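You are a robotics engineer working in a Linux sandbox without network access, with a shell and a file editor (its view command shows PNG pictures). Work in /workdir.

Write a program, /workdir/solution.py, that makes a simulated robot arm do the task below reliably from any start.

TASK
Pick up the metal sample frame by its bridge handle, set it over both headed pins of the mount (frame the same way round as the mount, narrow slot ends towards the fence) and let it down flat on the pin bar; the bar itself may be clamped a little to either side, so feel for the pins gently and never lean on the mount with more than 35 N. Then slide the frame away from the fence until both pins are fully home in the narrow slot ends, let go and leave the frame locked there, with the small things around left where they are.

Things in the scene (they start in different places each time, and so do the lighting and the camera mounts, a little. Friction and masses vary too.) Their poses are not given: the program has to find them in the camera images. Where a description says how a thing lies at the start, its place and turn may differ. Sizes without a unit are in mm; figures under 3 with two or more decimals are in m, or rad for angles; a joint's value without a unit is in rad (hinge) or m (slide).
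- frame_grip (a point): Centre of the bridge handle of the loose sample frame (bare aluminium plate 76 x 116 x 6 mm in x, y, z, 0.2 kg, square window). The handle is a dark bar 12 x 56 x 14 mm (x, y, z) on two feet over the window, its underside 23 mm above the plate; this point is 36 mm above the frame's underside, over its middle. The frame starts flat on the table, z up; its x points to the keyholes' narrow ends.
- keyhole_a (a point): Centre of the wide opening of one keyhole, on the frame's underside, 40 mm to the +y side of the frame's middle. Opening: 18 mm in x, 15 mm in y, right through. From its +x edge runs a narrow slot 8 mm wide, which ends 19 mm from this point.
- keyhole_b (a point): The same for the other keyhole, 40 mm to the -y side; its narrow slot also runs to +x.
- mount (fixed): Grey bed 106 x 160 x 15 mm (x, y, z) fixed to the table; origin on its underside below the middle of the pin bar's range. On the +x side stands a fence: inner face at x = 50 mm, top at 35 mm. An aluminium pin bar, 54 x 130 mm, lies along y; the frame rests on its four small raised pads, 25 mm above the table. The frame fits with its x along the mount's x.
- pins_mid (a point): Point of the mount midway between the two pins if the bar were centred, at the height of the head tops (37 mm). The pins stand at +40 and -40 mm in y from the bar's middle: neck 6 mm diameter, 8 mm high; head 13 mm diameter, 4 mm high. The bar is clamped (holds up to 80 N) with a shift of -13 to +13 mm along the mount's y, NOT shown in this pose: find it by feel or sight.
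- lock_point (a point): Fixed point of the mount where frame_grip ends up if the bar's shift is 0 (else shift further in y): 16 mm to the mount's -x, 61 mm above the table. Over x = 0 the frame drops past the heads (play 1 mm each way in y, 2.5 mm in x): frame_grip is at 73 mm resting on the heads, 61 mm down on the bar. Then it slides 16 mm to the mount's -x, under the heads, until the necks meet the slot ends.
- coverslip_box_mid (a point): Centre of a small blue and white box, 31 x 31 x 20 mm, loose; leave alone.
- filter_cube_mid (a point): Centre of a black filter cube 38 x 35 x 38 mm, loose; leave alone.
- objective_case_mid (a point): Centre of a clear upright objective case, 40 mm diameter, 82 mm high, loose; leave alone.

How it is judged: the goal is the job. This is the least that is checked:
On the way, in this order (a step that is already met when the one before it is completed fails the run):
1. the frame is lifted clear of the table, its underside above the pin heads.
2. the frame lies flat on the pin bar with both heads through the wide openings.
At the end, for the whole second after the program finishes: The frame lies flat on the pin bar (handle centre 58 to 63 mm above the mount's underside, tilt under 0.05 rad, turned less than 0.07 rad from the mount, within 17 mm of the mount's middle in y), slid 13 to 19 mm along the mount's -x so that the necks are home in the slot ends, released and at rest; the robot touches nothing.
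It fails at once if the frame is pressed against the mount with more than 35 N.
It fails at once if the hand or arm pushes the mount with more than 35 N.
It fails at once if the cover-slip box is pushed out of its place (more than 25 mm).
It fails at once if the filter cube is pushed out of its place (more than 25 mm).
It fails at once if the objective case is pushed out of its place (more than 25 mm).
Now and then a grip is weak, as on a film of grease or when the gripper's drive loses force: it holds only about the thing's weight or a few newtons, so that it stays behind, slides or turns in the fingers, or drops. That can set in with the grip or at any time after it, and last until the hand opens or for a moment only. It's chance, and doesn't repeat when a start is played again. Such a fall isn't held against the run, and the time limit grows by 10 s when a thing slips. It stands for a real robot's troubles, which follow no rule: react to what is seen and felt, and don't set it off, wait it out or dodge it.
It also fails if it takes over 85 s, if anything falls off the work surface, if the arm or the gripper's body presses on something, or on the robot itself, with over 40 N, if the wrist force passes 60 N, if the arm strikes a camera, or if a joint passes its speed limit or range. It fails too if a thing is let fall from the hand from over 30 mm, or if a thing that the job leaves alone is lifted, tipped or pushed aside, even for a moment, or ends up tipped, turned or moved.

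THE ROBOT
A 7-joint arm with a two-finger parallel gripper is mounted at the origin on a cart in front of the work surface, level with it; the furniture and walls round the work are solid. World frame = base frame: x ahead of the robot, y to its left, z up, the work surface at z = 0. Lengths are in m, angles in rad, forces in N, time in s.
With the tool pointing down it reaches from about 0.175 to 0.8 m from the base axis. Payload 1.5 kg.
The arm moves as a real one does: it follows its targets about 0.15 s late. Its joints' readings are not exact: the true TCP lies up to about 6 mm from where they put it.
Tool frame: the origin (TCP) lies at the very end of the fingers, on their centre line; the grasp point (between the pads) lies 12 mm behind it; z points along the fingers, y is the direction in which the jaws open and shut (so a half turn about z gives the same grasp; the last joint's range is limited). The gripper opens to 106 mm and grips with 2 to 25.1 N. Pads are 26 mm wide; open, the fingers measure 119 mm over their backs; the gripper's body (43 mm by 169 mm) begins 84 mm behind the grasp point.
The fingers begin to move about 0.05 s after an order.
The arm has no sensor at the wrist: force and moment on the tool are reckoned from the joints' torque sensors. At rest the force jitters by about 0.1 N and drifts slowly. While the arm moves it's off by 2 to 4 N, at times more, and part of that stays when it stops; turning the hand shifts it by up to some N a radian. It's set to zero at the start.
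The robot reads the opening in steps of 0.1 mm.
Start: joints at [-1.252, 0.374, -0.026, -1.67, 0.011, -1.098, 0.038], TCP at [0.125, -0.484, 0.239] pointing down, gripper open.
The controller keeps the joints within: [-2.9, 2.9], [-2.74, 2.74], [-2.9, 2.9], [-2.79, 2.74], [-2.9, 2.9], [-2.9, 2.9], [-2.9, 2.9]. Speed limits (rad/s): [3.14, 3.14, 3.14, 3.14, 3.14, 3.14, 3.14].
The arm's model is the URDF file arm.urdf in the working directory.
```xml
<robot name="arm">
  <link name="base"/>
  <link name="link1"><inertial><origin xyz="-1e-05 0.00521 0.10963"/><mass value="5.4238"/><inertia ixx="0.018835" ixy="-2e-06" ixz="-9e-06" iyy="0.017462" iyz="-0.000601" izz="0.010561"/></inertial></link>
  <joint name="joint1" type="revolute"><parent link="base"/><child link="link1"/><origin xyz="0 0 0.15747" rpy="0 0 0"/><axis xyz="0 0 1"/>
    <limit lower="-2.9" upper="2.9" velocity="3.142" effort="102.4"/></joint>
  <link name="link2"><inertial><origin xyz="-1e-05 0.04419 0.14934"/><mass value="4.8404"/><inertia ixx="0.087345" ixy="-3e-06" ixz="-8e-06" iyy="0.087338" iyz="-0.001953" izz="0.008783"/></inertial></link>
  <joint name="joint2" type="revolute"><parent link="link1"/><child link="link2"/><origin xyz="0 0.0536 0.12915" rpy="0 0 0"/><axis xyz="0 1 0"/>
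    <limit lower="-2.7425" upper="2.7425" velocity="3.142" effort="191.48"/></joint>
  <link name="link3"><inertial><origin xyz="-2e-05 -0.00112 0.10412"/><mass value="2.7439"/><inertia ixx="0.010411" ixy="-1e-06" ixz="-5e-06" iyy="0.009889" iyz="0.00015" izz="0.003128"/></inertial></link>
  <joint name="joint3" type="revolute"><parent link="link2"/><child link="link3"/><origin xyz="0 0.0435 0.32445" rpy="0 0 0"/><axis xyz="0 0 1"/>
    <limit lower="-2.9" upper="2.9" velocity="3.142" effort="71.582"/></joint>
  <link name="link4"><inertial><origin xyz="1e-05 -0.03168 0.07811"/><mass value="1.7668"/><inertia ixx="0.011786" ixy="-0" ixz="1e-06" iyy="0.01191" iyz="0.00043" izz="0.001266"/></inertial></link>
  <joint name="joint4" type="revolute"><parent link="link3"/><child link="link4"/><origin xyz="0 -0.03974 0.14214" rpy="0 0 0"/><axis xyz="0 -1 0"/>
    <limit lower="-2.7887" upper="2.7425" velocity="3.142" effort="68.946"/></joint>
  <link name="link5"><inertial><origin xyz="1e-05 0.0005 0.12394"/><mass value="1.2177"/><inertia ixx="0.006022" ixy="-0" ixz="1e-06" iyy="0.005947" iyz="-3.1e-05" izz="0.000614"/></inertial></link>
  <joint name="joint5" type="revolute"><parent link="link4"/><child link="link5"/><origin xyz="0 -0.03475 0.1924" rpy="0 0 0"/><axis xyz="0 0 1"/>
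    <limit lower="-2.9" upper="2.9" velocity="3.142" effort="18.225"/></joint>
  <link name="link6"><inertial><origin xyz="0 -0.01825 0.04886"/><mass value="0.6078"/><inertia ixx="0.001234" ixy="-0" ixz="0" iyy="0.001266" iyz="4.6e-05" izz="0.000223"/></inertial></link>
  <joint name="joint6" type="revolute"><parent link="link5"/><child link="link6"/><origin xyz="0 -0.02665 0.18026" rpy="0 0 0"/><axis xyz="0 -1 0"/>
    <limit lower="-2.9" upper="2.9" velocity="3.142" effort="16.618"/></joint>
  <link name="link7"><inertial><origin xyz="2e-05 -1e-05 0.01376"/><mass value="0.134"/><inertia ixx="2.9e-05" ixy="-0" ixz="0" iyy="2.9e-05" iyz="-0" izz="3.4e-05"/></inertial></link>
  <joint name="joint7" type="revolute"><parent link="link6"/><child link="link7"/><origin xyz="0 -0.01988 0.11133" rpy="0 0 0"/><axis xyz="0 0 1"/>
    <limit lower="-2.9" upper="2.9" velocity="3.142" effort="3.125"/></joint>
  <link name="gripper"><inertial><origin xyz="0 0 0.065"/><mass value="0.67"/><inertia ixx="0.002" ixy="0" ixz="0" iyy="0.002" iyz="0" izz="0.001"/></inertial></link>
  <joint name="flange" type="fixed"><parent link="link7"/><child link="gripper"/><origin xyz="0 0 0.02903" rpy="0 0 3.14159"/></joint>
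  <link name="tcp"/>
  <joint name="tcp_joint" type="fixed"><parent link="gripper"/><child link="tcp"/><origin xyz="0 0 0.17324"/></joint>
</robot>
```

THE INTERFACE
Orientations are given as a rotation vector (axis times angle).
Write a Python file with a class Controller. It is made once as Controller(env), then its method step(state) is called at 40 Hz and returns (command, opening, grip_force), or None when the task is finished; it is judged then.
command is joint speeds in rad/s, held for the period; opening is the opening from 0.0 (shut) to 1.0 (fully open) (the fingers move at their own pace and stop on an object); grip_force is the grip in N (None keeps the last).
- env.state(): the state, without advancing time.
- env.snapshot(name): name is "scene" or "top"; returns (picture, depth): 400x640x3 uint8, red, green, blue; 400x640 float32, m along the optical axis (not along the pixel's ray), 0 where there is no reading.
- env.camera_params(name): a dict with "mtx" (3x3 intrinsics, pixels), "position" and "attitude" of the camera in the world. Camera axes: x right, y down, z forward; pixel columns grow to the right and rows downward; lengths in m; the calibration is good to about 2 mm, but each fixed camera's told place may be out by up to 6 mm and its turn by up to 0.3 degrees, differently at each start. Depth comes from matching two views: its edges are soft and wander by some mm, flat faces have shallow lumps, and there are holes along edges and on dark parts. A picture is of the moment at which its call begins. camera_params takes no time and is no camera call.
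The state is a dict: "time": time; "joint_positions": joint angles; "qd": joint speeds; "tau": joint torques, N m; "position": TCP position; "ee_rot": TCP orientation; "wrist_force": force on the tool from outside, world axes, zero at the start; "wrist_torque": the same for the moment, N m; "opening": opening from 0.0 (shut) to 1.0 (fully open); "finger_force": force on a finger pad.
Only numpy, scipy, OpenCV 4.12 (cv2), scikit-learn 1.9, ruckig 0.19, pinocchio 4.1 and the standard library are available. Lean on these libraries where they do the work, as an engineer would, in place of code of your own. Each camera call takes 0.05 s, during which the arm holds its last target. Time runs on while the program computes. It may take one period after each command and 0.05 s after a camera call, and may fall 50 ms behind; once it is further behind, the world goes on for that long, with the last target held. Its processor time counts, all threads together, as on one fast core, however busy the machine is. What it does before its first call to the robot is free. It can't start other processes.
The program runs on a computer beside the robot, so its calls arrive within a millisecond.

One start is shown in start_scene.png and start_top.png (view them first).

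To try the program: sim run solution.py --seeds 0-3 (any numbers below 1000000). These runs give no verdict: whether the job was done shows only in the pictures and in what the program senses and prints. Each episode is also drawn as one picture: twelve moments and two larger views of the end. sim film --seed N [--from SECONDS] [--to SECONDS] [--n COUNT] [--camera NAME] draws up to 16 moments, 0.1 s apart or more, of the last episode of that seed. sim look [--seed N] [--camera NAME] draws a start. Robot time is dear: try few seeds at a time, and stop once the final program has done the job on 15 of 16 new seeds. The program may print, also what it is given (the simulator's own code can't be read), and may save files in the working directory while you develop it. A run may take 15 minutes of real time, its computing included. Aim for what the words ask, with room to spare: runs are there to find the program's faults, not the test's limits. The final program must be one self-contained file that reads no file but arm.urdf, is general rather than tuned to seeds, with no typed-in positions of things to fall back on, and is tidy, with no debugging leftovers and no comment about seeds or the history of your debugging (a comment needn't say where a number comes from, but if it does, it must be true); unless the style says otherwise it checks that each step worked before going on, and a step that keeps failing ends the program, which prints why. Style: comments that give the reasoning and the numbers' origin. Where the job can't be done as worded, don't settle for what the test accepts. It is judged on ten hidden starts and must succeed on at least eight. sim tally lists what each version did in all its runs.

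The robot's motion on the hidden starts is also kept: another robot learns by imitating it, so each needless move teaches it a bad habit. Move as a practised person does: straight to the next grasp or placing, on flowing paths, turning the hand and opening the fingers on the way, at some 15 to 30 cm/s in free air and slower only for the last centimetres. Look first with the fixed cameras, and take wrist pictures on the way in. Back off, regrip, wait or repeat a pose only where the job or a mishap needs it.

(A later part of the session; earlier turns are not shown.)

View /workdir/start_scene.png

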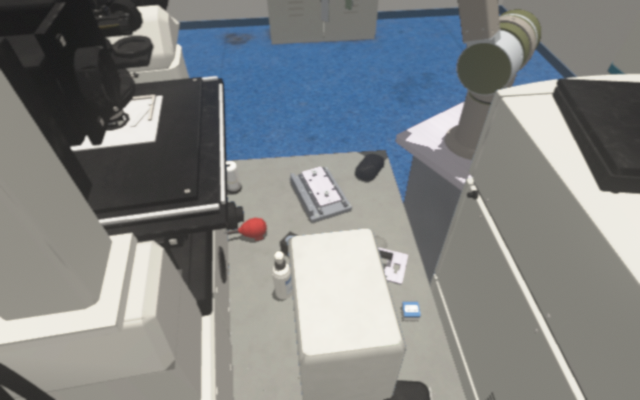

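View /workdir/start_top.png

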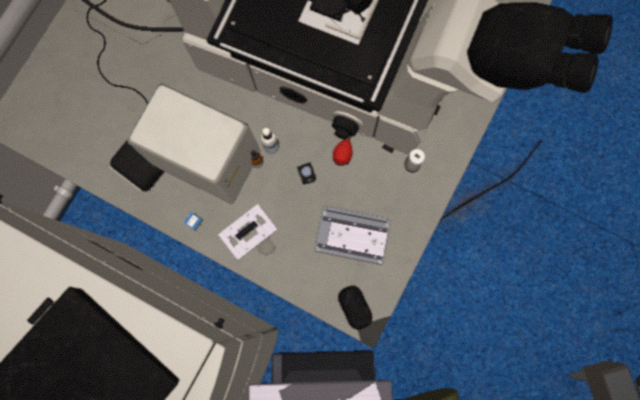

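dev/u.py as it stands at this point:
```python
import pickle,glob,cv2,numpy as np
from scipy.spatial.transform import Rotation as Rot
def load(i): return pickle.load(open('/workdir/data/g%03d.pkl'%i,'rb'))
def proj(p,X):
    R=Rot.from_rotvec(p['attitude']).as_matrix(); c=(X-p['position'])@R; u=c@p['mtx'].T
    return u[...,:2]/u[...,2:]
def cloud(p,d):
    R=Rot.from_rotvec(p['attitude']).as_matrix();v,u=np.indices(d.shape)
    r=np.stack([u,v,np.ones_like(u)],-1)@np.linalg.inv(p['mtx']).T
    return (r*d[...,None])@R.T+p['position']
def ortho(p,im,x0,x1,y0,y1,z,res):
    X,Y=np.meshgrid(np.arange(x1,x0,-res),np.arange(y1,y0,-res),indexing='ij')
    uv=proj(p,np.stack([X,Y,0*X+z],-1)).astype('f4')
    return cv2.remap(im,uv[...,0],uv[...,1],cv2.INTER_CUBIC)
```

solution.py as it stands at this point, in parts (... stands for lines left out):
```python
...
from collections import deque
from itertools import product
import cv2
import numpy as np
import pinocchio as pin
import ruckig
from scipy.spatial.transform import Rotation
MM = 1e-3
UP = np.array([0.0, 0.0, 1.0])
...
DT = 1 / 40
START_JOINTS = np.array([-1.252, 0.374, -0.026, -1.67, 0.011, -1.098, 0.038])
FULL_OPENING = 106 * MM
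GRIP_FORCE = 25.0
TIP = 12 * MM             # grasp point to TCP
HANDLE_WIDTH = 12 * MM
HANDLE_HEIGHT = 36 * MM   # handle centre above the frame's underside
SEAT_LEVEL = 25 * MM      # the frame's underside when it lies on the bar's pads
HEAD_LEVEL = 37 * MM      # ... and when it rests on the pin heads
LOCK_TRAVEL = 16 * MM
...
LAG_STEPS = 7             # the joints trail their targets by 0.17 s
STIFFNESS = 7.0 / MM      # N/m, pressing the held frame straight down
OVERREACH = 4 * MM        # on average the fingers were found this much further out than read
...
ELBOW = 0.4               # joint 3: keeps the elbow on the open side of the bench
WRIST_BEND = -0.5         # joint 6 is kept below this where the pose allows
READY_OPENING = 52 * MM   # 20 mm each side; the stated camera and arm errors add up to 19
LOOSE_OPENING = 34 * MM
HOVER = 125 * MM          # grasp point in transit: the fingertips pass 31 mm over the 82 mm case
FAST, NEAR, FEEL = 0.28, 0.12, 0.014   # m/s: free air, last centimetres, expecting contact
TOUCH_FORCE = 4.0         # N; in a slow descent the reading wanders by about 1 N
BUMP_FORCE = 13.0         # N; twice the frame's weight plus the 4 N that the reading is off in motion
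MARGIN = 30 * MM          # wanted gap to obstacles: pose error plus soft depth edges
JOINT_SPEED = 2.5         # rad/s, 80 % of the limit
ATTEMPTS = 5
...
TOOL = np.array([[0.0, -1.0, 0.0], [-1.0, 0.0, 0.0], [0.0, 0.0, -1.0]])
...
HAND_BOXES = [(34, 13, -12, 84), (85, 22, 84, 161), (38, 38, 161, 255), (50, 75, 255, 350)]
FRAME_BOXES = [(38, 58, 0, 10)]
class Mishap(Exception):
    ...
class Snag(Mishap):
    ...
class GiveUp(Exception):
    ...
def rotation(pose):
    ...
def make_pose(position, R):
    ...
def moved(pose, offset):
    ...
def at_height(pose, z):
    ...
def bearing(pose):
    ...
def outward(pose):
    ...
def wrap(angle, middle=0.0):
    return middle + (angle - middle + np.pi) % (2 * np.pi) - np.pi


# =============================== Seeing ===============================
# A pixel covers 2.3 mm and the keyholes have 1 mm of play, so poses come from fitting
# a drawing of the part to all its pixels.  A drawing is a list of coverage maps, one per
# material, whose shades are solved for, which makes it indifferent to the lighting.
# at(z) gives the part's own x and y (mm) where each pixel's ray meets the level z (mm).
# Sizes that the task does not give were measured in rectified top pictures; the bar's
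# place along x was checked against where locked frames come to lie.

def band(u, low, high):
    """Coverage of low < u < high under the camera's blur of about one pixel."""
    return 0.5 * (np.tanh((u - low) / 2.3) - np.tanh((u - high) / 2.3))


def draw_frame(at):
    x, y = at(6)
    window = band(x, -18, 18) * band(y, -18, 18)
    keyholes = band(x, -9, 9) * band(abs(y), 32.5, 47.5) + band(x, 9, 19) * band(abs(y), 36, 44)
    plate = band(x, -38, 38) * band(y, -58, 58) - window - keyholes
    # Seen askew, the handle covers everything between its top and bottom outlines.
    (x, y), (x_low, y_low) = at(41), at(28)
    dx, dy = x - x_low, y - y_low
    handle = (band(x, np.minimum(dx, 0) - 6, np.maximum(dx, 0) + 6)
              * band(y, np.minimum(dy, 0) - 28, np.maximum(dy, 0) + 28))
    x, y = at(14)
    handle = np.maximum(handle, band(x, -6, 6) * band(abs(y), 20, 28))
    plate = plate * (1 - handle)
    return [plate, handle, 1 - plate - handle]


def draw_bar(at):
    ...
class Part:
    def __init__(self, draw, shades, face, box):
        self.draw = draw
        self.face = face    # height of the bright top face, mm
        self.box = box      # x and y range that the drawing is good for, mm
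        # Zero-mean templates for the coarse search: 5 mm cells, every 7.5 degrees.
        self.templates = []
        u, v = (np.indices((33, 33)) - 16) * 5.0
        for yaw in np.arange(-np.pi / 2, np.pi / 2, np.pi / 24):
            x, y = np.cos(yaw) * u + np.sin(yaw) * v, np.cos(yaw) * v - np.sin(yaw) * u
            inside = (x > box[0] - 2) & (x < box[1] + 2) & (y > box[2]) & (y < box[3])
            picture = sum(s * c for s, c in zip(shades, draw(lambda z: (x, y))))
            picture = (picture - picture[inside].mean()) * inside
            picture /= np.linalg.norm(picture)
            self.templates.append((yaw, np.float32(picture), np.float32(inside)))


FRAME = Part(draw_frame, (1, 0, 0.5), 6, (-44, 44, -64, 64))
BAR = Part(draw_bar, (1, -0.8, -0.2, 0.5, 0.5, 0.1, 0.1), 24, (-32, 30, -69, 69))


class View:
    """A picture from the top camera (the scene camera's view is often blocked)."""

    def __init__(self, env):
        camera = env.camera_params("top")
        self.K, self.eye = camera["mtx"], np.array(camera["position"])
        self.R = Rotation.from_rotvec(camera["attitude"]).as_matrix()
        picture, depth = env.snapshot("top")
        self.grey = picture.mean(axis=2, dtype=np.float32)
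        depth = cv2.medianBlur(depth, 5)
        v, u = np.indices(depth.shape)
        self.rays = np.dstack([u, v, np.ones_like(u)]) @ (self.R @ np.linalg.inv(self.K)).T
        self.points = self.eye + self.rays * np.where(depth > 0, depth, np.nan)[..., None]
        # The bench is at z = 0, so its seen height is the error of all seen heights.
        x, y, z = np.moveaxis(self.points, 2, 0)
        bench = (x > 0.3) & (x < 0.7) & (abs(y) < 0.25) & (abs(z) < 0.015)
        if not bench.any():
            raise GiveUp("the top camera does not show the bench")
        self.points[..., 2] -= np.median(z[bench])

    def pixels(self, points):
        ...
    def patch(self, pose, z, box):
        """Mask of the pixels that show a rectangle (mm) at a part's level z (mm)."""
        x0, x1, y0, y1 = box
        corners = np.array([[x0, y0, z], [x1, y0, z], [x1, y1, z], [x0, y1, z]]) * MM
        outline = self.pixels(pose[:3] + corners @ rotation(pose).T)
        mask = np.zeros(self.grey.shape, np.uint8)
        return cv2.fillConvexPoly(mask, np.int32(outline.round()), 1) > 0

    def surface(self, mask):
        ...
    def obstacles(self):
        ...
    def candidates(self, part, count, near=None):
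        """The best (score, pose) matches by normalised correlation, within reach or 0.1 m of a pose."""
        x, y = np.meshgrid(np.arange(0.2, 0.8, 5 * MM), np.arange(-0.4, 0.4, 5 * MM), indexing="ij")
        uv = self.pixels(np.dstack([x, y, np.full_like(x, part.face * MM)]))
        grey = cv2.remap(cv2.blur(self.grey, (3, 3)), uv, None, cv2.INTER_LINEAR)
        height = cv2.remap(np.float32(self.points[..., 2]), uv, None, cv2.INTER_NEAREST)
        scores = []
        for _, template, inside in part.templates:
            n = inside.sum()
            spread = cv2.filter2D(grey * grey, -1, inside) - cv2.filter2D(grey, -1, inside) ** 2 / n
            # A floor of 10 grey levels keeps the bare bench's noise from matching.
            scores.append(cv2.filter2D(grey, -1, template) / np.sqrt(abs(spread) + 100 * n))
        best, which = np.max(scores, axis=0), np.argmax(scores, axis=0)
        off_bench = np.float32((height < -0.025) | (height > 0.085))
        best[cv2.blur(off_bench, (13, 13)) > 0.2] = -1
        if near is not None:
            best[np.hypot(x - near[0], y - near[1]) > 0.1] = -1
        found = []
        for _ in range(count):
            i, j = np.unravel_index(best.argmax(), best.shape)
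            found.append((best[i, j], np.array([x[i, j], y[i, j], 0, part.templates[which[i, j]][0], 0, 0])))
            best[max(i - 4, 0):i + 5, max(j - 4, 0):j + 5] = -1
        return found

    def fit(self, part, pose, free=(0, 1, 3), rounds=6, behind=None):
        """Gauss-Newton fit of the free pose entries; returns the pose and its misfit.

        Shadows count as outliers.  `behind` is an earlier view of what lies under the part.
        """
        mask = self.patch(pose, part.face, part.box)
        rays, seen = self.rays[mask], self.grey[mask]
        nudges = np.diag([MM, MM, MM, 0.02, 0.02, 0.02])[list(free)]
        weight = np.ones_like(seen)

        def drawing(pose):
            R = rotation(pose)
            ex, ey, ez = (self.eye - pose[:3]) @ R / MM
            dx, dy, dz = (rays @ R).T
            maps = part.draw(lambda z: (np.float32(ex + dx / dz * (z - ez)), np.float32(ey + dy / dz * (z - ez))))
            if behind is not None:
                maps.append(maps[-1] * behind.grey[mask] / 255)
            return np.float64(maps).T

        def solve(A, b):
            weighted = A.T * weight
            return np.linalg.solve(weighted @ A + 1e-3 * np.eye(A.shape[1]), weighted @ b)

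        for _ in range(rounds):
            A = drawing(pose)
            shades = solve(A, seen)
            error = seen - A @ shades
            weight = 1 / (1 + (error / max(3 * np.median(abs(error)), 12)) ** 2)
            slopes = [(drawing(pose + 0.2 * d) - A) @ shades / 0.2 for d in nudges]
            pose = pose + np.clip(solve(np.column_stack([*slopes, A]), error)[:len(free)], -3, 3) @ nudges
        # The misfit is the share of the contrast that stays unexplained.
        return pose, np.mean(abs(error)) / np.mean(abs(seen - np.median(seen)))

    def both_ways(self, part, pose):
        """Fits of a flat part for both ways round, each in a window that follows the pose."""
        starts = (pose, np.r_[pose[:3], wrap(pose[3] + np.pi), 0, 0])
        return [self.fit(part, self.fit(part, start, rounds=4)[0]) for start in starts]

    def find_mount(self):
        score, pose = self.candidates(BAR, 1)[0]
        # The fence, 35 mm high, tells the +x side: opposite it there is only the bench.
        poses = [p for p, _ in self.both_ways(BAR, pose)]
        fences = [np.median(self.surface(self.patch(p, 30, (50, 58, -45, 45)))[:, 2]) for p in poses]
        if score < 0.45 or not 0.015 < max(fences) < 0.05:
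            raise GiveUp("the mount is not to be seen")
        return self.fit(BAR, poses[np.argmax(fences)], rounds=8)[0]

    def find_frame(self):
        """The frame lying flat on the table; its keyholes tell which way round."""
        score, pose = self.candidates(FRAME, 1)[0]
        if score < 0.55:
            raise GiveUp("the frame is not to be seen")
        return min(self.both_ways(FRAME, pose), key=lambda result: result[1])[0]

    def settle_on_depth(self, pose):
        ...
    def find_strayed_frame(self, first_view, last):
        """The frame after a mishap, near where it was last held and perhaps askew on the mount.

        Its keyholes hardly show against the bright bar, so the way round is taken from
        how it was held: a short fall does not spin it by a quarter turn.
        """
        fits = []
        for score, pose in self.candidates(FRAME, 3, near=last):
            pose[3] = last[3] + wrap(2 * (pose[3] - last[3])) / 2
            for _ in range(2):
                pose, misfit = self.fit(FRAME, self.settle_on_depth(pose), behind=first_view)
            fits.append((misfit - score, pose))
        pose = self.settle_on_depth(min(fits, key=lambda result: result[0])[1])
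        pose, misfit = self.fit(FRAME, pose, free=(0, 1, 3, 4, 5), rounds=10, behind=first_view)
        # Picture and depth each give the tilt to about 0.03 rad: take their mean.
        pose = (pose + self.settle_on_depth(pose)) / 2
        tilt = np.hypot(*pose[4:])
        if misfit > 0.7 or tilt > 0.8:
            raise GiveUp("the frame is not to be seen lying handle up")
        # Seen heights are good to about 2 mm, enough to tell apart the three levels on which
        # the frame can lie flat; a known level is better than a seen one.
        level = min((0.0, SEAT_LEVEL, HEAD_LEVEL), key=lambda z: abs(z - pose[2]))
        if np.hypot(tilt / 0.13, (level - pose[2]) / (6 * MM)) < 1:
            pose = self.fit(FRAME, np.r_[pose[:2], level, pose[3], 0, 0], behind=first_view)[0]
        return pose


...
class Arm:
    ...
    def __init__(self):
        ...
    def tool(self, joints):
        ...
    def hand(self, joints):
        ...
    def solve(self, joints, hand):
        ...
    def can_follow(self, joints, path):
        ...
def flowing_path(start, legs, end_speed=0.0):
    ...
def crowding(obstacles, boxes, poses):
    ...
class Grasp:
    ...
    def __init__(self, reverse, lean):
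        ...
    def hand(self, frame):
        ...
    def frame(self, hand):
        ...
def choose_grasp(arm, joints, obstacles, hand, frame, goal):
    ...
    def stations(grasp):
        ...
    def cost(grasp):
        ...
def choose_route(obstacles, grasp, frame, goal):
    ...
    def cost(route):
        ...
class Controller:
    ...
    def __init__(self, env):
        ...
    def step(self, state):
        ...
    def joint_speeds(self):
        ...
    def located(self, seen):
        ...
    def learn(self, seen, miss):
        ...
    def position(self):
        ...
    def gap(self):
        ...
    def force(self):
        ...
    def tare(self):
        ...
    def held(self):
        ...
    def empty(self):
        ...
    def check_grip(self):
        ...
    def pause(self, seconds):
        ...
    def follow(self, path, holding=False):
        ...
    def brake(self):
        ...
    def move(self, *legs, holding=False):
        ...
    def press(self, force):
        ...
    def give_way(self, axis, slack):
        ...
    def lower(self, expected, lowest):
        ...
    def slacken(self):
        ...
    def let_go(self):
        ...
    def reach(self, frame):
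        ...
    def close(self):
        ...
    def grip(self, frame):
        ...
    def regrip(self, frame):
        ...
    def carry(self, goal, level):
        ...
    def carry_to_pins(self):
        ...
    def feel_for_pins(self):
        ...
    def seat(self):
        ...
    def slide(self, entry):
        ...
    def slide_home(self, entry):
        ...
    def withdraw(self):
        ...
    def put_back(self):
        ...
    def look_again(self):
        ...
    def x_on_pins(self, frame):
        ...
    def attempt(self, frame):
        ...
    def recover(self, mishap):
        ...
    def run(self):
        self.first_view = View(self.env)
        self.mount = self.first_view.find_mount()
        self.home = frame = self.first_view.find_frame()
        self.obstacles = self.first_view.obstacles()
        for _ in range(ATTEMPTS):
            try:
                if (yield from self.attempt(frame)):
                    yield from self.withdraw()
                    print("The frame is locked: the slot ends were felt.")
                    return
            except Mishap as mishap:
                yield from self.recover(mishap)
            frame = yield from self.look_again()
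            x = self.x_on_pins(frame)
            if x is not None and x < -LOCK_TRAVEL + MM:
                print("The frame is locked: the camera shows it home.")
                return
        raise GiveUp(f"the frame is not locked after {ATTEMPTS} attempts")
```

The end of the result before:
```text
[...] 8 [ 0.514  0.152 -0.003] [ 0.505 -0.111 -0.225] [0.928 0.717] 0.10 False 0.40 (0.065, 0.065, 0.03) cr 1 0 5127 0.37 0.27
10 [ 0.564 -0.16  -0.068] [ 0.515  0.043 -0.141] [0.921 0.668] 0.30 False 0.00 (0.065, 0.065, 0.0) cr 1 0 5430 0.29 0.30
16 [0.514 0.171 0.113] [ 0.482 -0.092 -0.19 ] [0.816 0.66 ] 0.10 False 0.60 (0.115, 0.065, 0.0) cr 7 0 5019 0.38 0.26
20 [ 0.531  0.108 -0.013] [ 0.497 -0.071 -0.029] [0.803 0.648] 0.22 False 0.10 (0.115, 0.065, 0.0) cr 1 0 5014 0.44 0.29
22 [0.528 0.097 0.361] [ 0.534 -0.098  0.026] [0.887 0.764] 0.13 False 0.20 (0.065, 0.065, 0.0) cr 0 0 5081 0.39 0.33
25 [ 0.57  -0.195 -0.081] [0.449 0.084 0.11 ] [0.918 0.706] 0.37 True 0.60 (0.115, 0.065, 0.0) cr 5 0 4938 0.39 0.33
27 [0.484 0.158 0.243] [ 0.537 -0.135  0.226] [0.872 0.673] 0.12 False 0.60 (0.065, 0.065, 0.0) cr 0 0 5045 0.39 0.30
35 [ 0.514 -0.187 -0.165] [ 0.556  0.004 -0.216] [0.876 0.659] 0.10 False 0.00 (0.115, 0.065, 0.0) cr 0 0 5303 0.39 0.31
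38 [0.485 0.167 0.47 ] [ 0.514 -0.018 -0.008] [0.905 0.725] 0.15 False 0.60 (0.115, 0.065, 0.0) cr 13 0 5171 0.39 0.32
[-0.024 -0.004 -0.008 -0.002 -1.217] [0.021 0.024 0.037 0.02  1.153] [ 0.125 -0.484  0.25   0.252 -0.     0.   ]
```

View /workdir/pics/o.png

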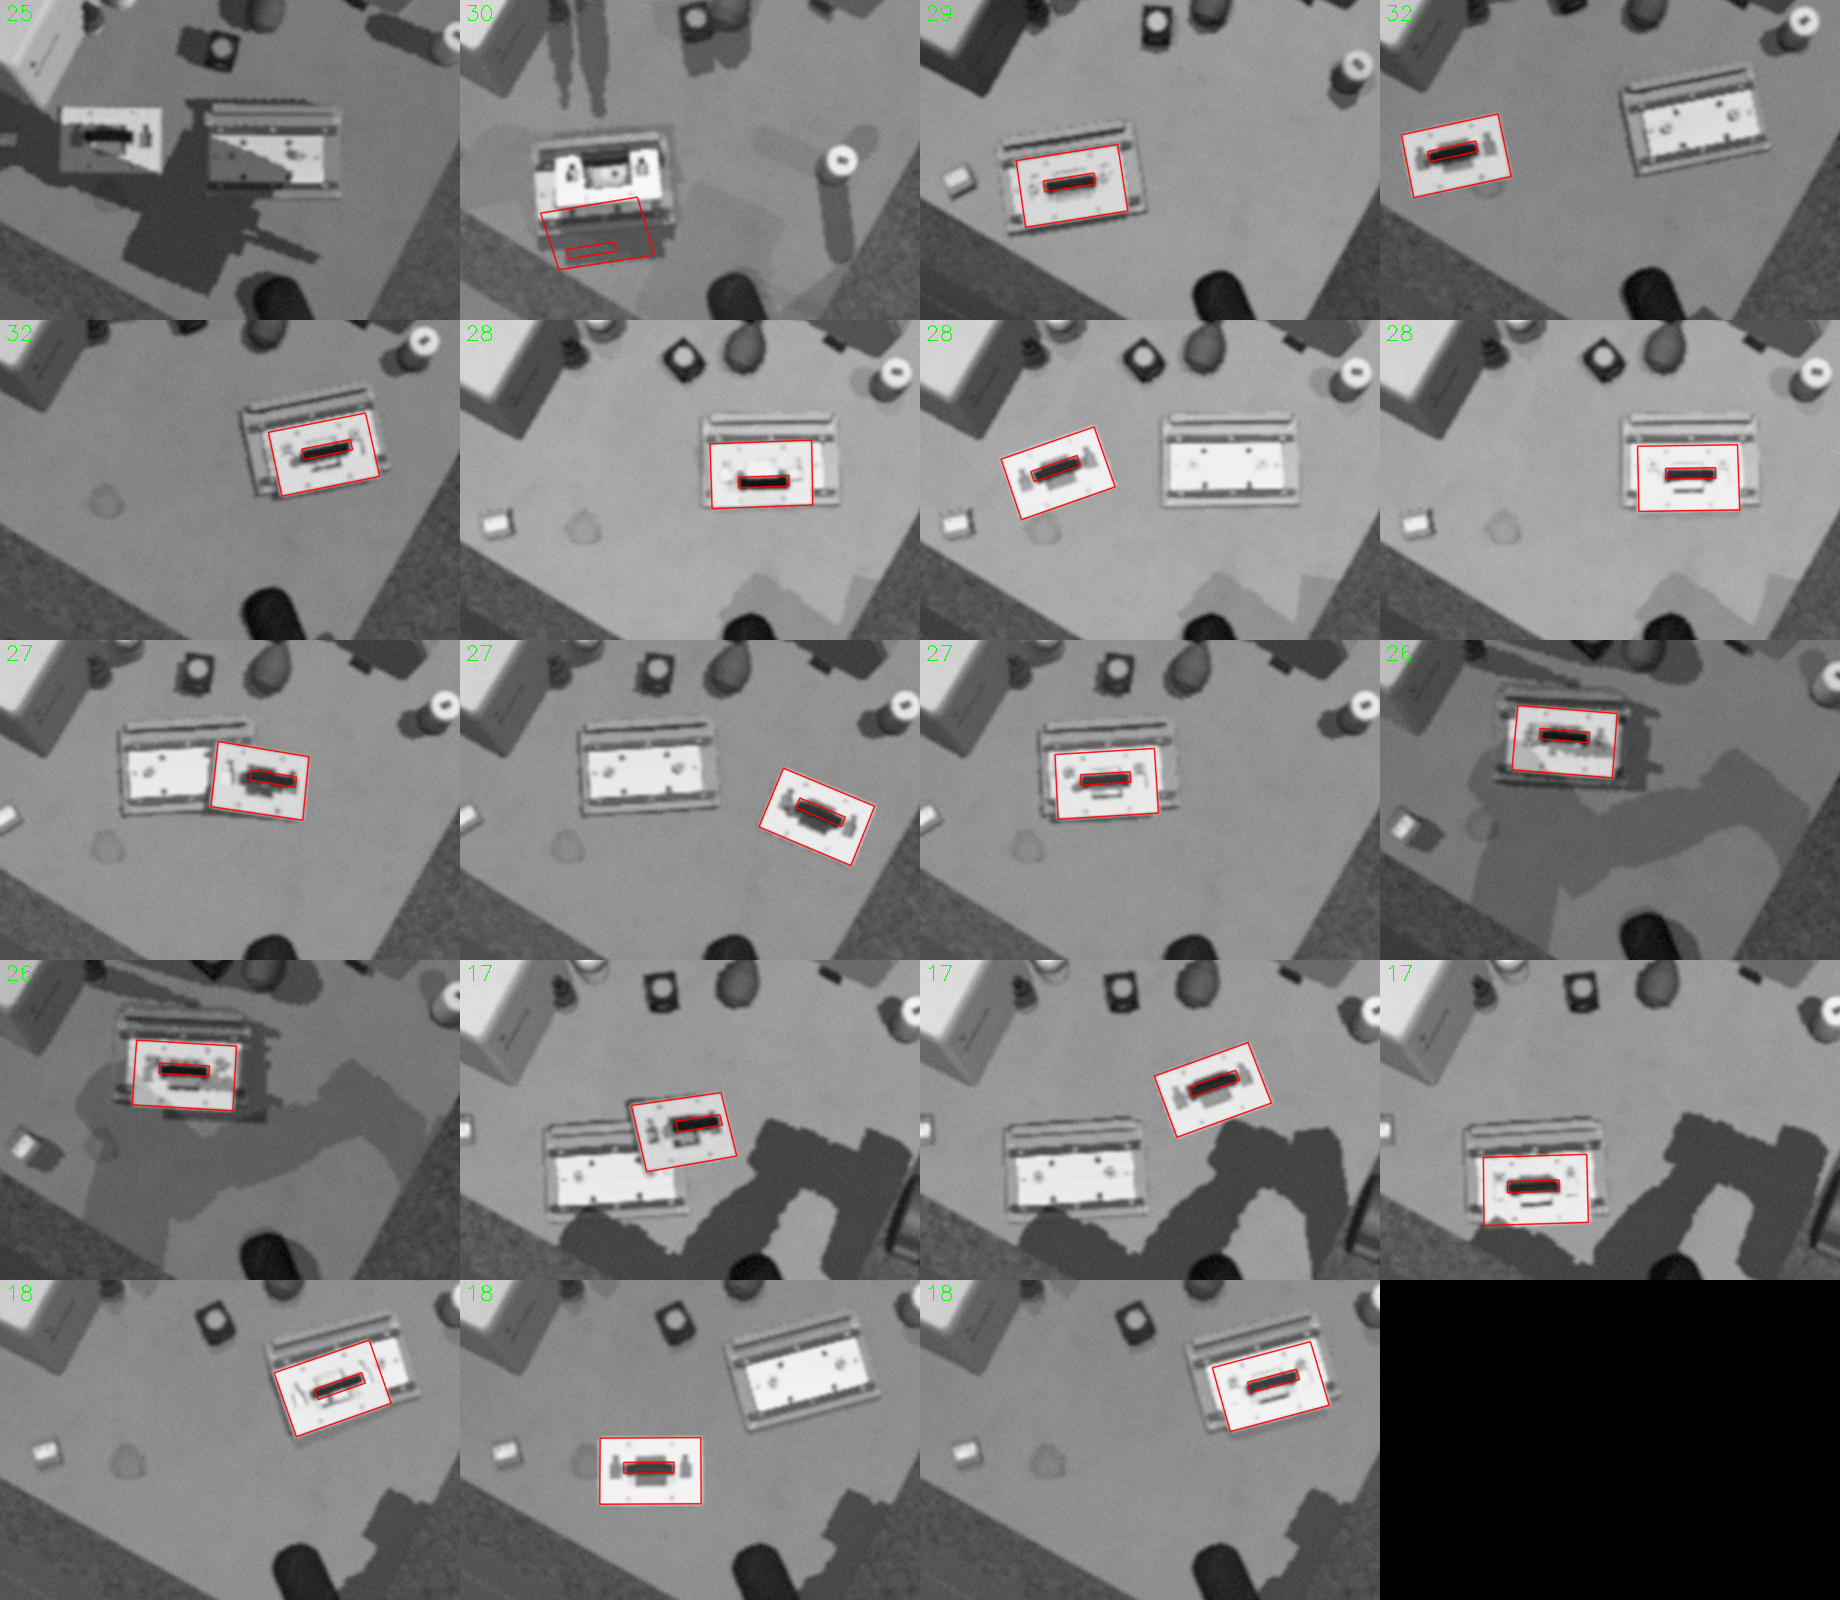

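```bash
cd /workdir; python - <<'E'
s=open('/workdir/solution.py').read()
def rep(a,b,n=1):
    global s
    assert s.count(a)==n,(s.count(a),a)
    s=s.replace(a,b)
rep('''        # Picture and depth each give the tilt to about 0.03 rad: take their mean.
        pose = (pose + self.settle_on_depth(pose)) / 2
        tilt = np.hypot(*pose[4:])
        if misfit > 0.7 or tilt > 0.8:
''','''        # Picture and depth each give the tilt to about 0.03 rad: judge it by their mean.
        tilt = np.linalg.norm((pose + self.settle_on_depth(pose))[4:] / 2)
        # True fits were seen to leave up to 0.45 unexplained, false ones 0.6.
        if misfit > 0.55 or tilt > 0.8:
''')
open('/workdir/solution.py','w').write(s)
E
cat > dev/t11.py <<'E'
import sys;sys.path.insert(0,'/workdir')
from u import load
from solution import *
import pickle,copy
np.set_printoptions(precision=2,suppress=True,linewidth=200)
def mk(d): v=View.__new__(View);v.__dict__.update(d);return v
class Env:
    def __init__(s,i): s.d=load(i)
    def camera_params(s,c): return s.d[c+'_p']
    def snapshot(s,c): return s.d[c][0]
rng=np.random.default_rng(0)
for i in range(0,40,2):
    v=View(Env(i));o=[]
    for name in('find_frame','find_mount'):
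        p=getattr(v,name)();w=copy.copy(v);u0,v0=v.pixels(p[:3]);a=rng.uniform(0,6.3);V,U=np.indices(v.grey.shape)
        d=(U-u0)*np.cos(a)+(V-v0)*np.sin(a)-rng.uniform(-15,15)
        w.grey=np.float32(v.grey*(1-.5/(1+np.exp(-np.clip(d*1.7,-30,30)))))
        try: q=getattr(w,name)();o.append(np.r_[(q-p)[:3]@rotation(p)*1e3,wrap(q[3]-p[3])][[0,1,3]])
        except GiveUp as e: o.append('GIVEUP')
    print(i,*o)
E
python dev/t11.py
```

```text
0 [-0.42 -1.55 -0.01] [178.33 -23.15   1.08]
2 [-0.34  0.12 -0.  ] [ -0.26 -38.8    0.02]
4 [-0.45 -0.85  0.01] [ 0.22 -2.83  0.  ]
6 GIVEUP GIVEUP
8 GIVEUP GIVEUP
10 GIVEUP [ -0.74 -24.39   0.02]
12 GIVEUP [ 0.28 26.78  0.  ]
14 [-1.07 -0.73 -0.03] GIVEUP
16 [0.46 0.77 0.  ] GIVEUP
18 [-0.24 -1.66  0.01] [-67.06  27.46  -0.33]
20 GIVEUP [  1.12 -51.32   0.1 ]
22 [-0.35 -1.49 -0.  ] [4.29 0.59 0.01]
24 [-0.54  2.54 -0.01] GIVEUP
26 [-0.01 -0.06 -0.  ] GIVEUP
28 [ 0.23 -1.73 -0.02] [-0.38  0.05  0.  ]
30 [ 0.54 -2.25  0.04] [0.93 7.73 0.02]
32 [ 0.87 -0.98 -3.11] [ 0.18 -0.05  0.01]
34 [-0.24  0.1  -0.  ] [-0.15 -0.1   0.01]
36 [ 0.06 -0.2  -0.  ] GIVEUP
38 [-0.35 -0.16  0.  ] GIVEUP
```

```bash
cd /workdir; cp solution.py dev/sol_a.py; python - <<'E'
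s=open('/workdir/solution.py').read()
def rep(a,b,n=1):
    global s
    assert s.count(a)==n,(s.count(a),a)
    s=s.replace(a,b)
def between(a,b,new):
    global s
    i=s.index(a);j=s.index(b,i) if b else len(s);s=s[:i]+new+s[j:]
rep('''# material, whose shades are solved for, which makes it indifferent to the lighting.
''','''# material, whose shades are solved for, which makes it indifferent to the lighting.
# A shadow scales the brightness, so only local differences of its logarithm are compared:
# then a shadow across a part spoils nothing but the pixels along its own edge.
''')
rep('''def draw_frame(''','''def detail(picture):
    """What is finer than about 10 mm in a picture of 5 mm cells."""
    return picture - cv2.GaussianBlur(picture, (0, 0), 1.5)


def draw_frame(''')
rep("picture = sum(s * c for s, c in zip(shades, draw(lambda z: (x, y))))","picture = detail(sum(s * c for s, c in zip(shades, draw(lambda z: (x, y)))))")
rep("FRAME = Part(draw_frame, (1, 0, 0.5)","FRAME = Part(draw_frame, (1, 0, 0.65)")
rep("self.grey = picture.mean(axis=2, dtype=np.float32)","# In per cent; the 30 grey levels added keep the noise of dark pixels from counting much.\n        self.tone = 100 * np.log(picture.mean(axis=2, dtype=np.float32) + 30)")
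rep("self.grey.shape","self.tone.shape")
rep("grey = cv2.remap(cv2.blur(self.grey, (3, 3)), uv, None, cv2.INTER_LINEAR)","tone = detail(cv2.remap(cv2.blur(self.tone, (3, 3)), uv, None, cv2.INTER_LINEAR))")
rep("cv2.filter2D(grey * grey, -1, inside) - cv2.filter2D(grey, -1, inside) ** 2 / n","cv2.filter2D(tone * tone, -1, inside)")
rep("A floor of 10 grey levels","A floor of 5 per cent")
rep("cv2.filter2D(grey, -1, template) / np.sqrt(abs(spread) + 100 * n)","cv2.filter2D(tone, -1, template) / np.sqrt(spread + 25 * inside.sum())")
rep("            n = inside.sum()\n","")
rep('''        rays, seen = self.rays[mask], self.grey[mask]
''','''        rays = self.rays[mask]
        # Pairs of pixels three apart, along rows and along columns: an edge's blur fits between them.
        index = np.full(mask.shape, -1)
        index[mask] = np.arange(len(rays))
        one, other = np.c_[[index[:, 3:].ravel(), index[:, :-3].ravel()], [index[3:].ravel(), index[:-3].ravel()]]
        one, other = one[(one >= 0) & (other >= 0)], other[(one >= 0) & (other >= 0)]
        seen = self.tone[mask][one] - self.tone[mask][other]
''')
rep('''                maps.append(maps[-1] * behind.grey[mask] / 255)
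            return np.float64(maps).T
''','''                maps.append(maps[-1] * (behind.tone[mask] - behind.tone[mask].mean()) / 100)
            maps = np.float64(maps).T
            return maps[one] - maps[other]
''')
rep("3 * np.median(abs(error)), 12)","3 * np.median(abs(error)), 10)")
rep("np.mean(abs(seen - np.median(seen)))","np.mean(abs(seen))")
open('/workdir/solution.py','w').write(s)
E
cat > dev/t11.py <<'E'
import sys;sys.path.insert(0,'/workdir')
from u import load
from solution import *
import sol_a,time
np.set_printoptions(precision=2,suppress=True,linewidth=200);cv2.setNumThreads(1)
class Env:
    def __init__(s,i): s.d=load(i);s.k=1
    def camera_params(s,c): return s.d[c+'_p']
    def snapshot(s,c): return np.uint8(s.d[c][0][0]*s.k),s.d[c][0][1]
rng=np.random.default_rng(0);D=[]
def d(q,p): return np.r_[(q-p)[:3]@rotation(p)*1e3,wrap(q[3]-p[3])][[0,1,3]]
for i in range(0,40):
    e=Env(i);v=View(e);old=sol_a.View(e);o=[]
    for name,part in(('find_frame',FRAME),('find_mount',BAR)):
        e.k=1;p=getattr(old,name)();t=time.time()
        try:q=getattr(v,name)();D.append(d(q,p))
        except GiveUp:q=p*0;D.append([9,9,9])
        t=time.time()-t;u0,v0=v.pixels(p[:3]);a=rng.uniform(0,6.3);V,U=np.indices((400,640))
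        x=(U-u0)*np.cos(a)+(V-v0)*np.sin(a)-rng.uniform(-15,15)
        e.k=(1-.5/(1+np.exp(-np.clip(x*1.7,-30,30))))[...,None];w=View(e)
        o+=['|',np.array([c[0] for c in v.candidates(part,2)]),D[-1],np.array([c[0] for c in w.candidates(part,2)])]
        try: o.append(d(getattr(w,name)(),q))
        except GiveUp: o.append('GIVEUP')
    print(i,*o,'%.2f'%t)
D=np.reshape(D,(-1,6));print(np.median(D,0),D.std(0))
E
python dev/t11.py
```

```text
0 | [0.71 0.46] [-0.01 -0.05  0.  ] [0.67 0.41] [-0.07 -0.04 -0.  ] | [0.71 0.57] [-0.1  -0.05  0.  ] [0.67 0.52] [ 0.16 -0.14 -0.  ] 0.15
1 | [0.73 0.39] [-0.23 -0.12  0.  ] [0.72 0.38] [-0.05  0.07 -0.  ] | [0.64 0.56] [-0.06 -0.   -0.  ] [0.6  0.51] [-0.06 -0.03 -0.  ] 0.17
2 | [0.73 0.49] [-0.23 -0.04 -0.  ] [0.71 0.44] [-0.03 -0.    0.  ] | [0.64 0.57] [-0.12  0.01 -0.  ] [0.62 0.54] [ 0.28 -0.01  0.  ] 0.22
3 | [0.71 0.42] [-0.04  0.09  0.  ] [0.65 0.39] [-0.11 -0.02  0.  ] | [0.62 0.57] [-0.09 -0.01 -0.  ] [0.57 0.49] [ 0.04 -0.02  0.  ] 0.20
4 | [0.79 0.44] [-0.15 -0.02  0.  ] [0.74 0.4 ] [-0.07  0.   -0.  ] | [0.83 0.71] [-0.25 -0.    0.  ] [0.72 0.63] [0.25 0.01 0.  ] 0.18
5 | [0.78 0.43] [-0.51  0.12 -0.  ] [0.71 0.42] [0.01 0.19 0.  ] | [0.83 0.63] [-0.18  0.05 -0.  ] [0.76 0.54] [-0.12  0.04 -0.  ] 0.14
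6 | [0.66 0.39] [-0.22  0.03 -0.  ] [0.57 0.36] [-0.1  -0.09 -0.  ] | [0.77 0.63] [-0.05  0.02  0.  ] [0.72 0.61] [0.04 0.08 0.  ] 0.15
7 | [0.78 0.49] [-0.23  0.04  0.  ] [0.74 0.46] [-0.08 -0.07 -0.  ] | [0.73 0.6 ] [-0.05 -0.06 -0.  ] [0.66 0.55] [ 0.    0.05 -0.  ] 0.20
8 | [0.67 0.45] [-0.57 -0.06 -0.  ] [0.62 0.45] [-0.07 -0.04 -0.  ] | [0.77 0.57] [ 0.06 -0.04 -0.  ] [0.72 0.54] [-0.07 -0.03 -0.  ] 0.17
9 | [0.79 0.44] [0.24 0.11 0.  ] [0.74 0.45] [-0.01 -0.06 -0.  ] | [0.68 0.56] [-0.02 -0.    0.  ] [0.63 0.51] [-0.05  0.03  0.  ] 0.14
10 | [0.57 0.43] [-0.24 -0.14 -0.  ] [0.56 0.4 ] [-0.08 -0.05  0.  ] | [0.79 0.56] [-0.33 -0.04  0.  ] [0.74 0.53] [ 0.06 -0.07  0.  ] 0.19
11 | [0.79 0.44] [-0.24 -0.02  0.  ] [0.76 0.4 ] [ 0.06 -0.11 -0.  ] | [0.74 0.6 ] [-0.2  -0.03 -0.  ] [0.62 0.54] [ 0.2   0.05 -0.01] 0.16
12 | [0.69 0.42] [-0.32 -0.01 -0.  ] [0.64 0.4 ] [ 0.04 -0.07  0.  ] | [0.72 0.58] [-0.23 -0.07 -0.  ] [0.66 0.52] [0.3  0.02 0.  ] 0.14
13 | [0.64 0.41] [ 0.59  0.25 -0.  ] [0.58 0.38] [-0.03  0.08 -0.  ] | [0.78 0.63] [ 0.08 -0.02  0.  ] [0.72 0.6 ] [-0.07 -0.04 -0.  ] 0.17
14 | [0.79 0.48] [0.16 0.14 0.  ] [0.74 0.46] [ 0.01  0.   -0.  ] | [0.82 0.6 ] [-0.12 -0.04  0.  ] [0.77 0.55] [-0.22  0.04  0.  ] 0.13
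15 | [0.73 0.43] [-0.18 -0.01 -0.  ] [0.66 0.37] [ 0.07 -0.08  0.  ] | [0.8  0.59] [-0.02 -0.07  0.  ] [0.71 0.54] [ 0.07  0.05 -0.  ] 0.16
16 | [0.71 0.47] [-0.17 -0.06 -0.  ] [0.67 0.47] [0.   0.03 0.  ] | [0.58 0.57] [-0.02 -0.03 -0.  ] [0.56 0.56] [ 0.14 -0.03  0.  ] 0.16
17 | [0.69 0.39] [-0.13 -0.07  0.  ] [0.66 0.37] [ 0.05 -0.02  0.  ] | [0.84 0.6 ] [-0.17  0.05  0.  ] [0.79 0.55] [ 0.07 -0.05 -0.  ] 0.15
18 | [0.8  0.44] [0.3  0.21 0.  ] [0.78 0.47] [-0.01 -0.14 -0.  ] | [0.66 0.53] [-0.21  0.02 -0.  ] [0.62 0.49] [ 0.03 -0.02  0.  ] 0.13
19 | [0.8  0.46] [-0.31  0.02  0.  ] [0.76 0.44] [-0.11 -0.06  0.  ] | [0.82 0.64] [-0.24 -0.03  0.  ] [0.77 0.59] [ 0.03 -0.01 -0.  ] 0.13
20 | [0.67 0.45] [ 0.15  0.35 -0.  ] [0.66 0.47] [-0.05 -0.   -0.  ] | [0.66 0.6 ] [0.29 0.09 0.  ] [0.64 0.59] [-0.15  0.01 -0.  ] 0.17
21 | [0.71 0.38] [-0.16  0.09  0.  ] [0.66 0.39] [ 0.09 -0.05 -0.  ] | [0.75 0.55] [-0.1  -0.12 -0.  ] [0.76 0.53] [-0.25  0.11  0.01] 0.16
22 | [0.76 0.45] [-0.49 -0.07  0.  ] [0.72 0.42] [-0.04 -0.02 -0.  ] | [0.69 0.6 ] [-0.11 -0.09 -0.  ] [0.65 0.55] [-0.    0.06  0.  ] 0.20
23 | [0.69 0.42] [ 0.   -0.14  0.  ] [0.66 0.41] [-0.04 -0.05 -0.  ] | [0.63 0.5 ] [-0.32  0.08 -0.01] [0.61 0.5 ] [0.04 0.05 0.  ] 0.25
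24 | [0.76 0.4 ] [-0.29  0.01 -0.  ] [0.72 0.39] [-0.04  0.04 -0.  ] | [0.66 0.62] [  0.28 -16.34  -0.  ] [0.63 0.58] [-0.43 16.42 -0.  ] 0.27
25 | [0.59 0.44] [-0.37 -0.02 -0.  ] [0.56 0.41] [ 0.02 -0.06  0.  ] | [0.77 0.56] [-0.28  0.08  0.  ] [0.72 0.51] [-0.08 -0.02 -0.  ] 0.25
26 | [0.63 0.4 ] [ 0.2   0.06 -0.  ] [0.57 0.38] [-0.16 -0.09 -0.  ] | [0.72 0.6 ] [-0.   -0.01 -0.  ] [0.67 0.55] [-0.04  0.03  0.  ] 0.23
27 | [0.78 0.47] [-0.4   0.07 -0.  ] [0.75 0.47] [ 0.    0.03 -0.  ] | [0.71 0.56] [-0.11 -0.01 -0.  ] [0.67 0.53] [0.06 0.05 0.  ] 0.29
28 | [0.82 0.46] [0.02 0.05 0.  ] [0.75 0.42] [-0.03 -0.02 -0.  ] | [0.74 0.6 ] [-0.26 -0.    0.  ] [0.67 0.51] [-0.08  0.02 -0.  ] 0.23
29 | [0.78 0.47] [ 0.15 -0.1   0.  ] [0.74 0.44] [-0.08  0.13  0.  ] | [0.77 0.63] [-0.29  0.01 -0.  ] [0.71 0.57] [ 0.04 -0.03  0.  ] 0.24
30 | [0.7  0.47] [-0.22  0.13  0.  ] [0.65 0.44] [ 0.24 -0.05 -0.  ] | [0.7  0.58] [-0.16 -0.04 -0.  ] [0.67 0.54] [-0.    0.03  0.  ] 0.25
31 | [0.63 0.4 ] [-0.47 -0.01  0.  ] [0.56 0.38] [ 0.55 -0.   -0.  ] | [0.62 0.62] [-0.31  0.01 -0.  ] [0.57 0.56] [0.04 0.02 0.  ] 0.27
32 | [0.78 0.46] [ 0.09  0.02 -0.  ] [0.72 0.4 ] [-0.04  0.08 -0.  ] | [0.8  0.63] [-0.14 -0.02 -0.  ] [0.74 0.59] [-0.03 -0.04 -0.  ] 0.25
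33 | [0.72 0.47] [-0.07  0.07 -0.  ] [0.7  0.44] [-0.18  0.13 -0.  ] | [0.75 0.58] [-0.43  0.09  0.  ] [0.66 0.5 ] [ 0.04 -0.07 -0.  ] 0.26
34 | [0.7  0.39] [-0.22  0.04  0.  ] [0.64 0.37] [ 0.22 -0.05  0.  ] | [0.76 0.58] [-0.15 -0.26  0.  ] [0.7  0.53] [-0.01  0.05 -0.  ] 0.27
35 | [0.66 0.4 ] [ 0.07 -0.18  0.  ] [0.62 0.38] [-0.07  0.06 -0.  ] | [0.69 0.54] [-0.04  0.02  0.  ] [0.64 0.5 ] [ 0.04 -0.1   0.  ] 0.29
36 | [0.76 0.48] [-0.08  0.02 -0.  ] [0.73 0.47] [ 0.03 -0.06  0.  ] | [0.59 0.57] [-0.14  0.02 -0.  ] [0.59 0.58] [ 0.82 44.48 -0.  ] 0.29
37 | [0.72 0.41] [-0.14  0.02  0.  ] [0.69 0.41] [ 0.06 -0.06 -0.  ] | [0.72 0.58] [-0.12 -0.    0.  ] [0.66 0.54] [ 0.03  0.01 -0.  ] 0.25
38 | [0.67 0.41] [-0.2   0.06 -0.  ] [0.63 0.37] [0.06 0.   0.  ] | [0.77 0.61] [ 0.03 -0.02 -0.  ] [0.71 0.53] [ 0.2  -0.07  0.  ] 0.24
39 | [0.7  0.39] [ 0.31 -0.15  0.  ] [0.63 0.38] [-0.11  0.44  0.  ] | [0.72 0.56] [-0.22  0.07 -0.  ] [0.68 0.52] [0.29 0.02 0.  ] 0.25
[-0.16  0.02  0.   -0.12 -0.01 -0.  ] [0.25 0.11 0.   0.15 2.55 0.  ]
```

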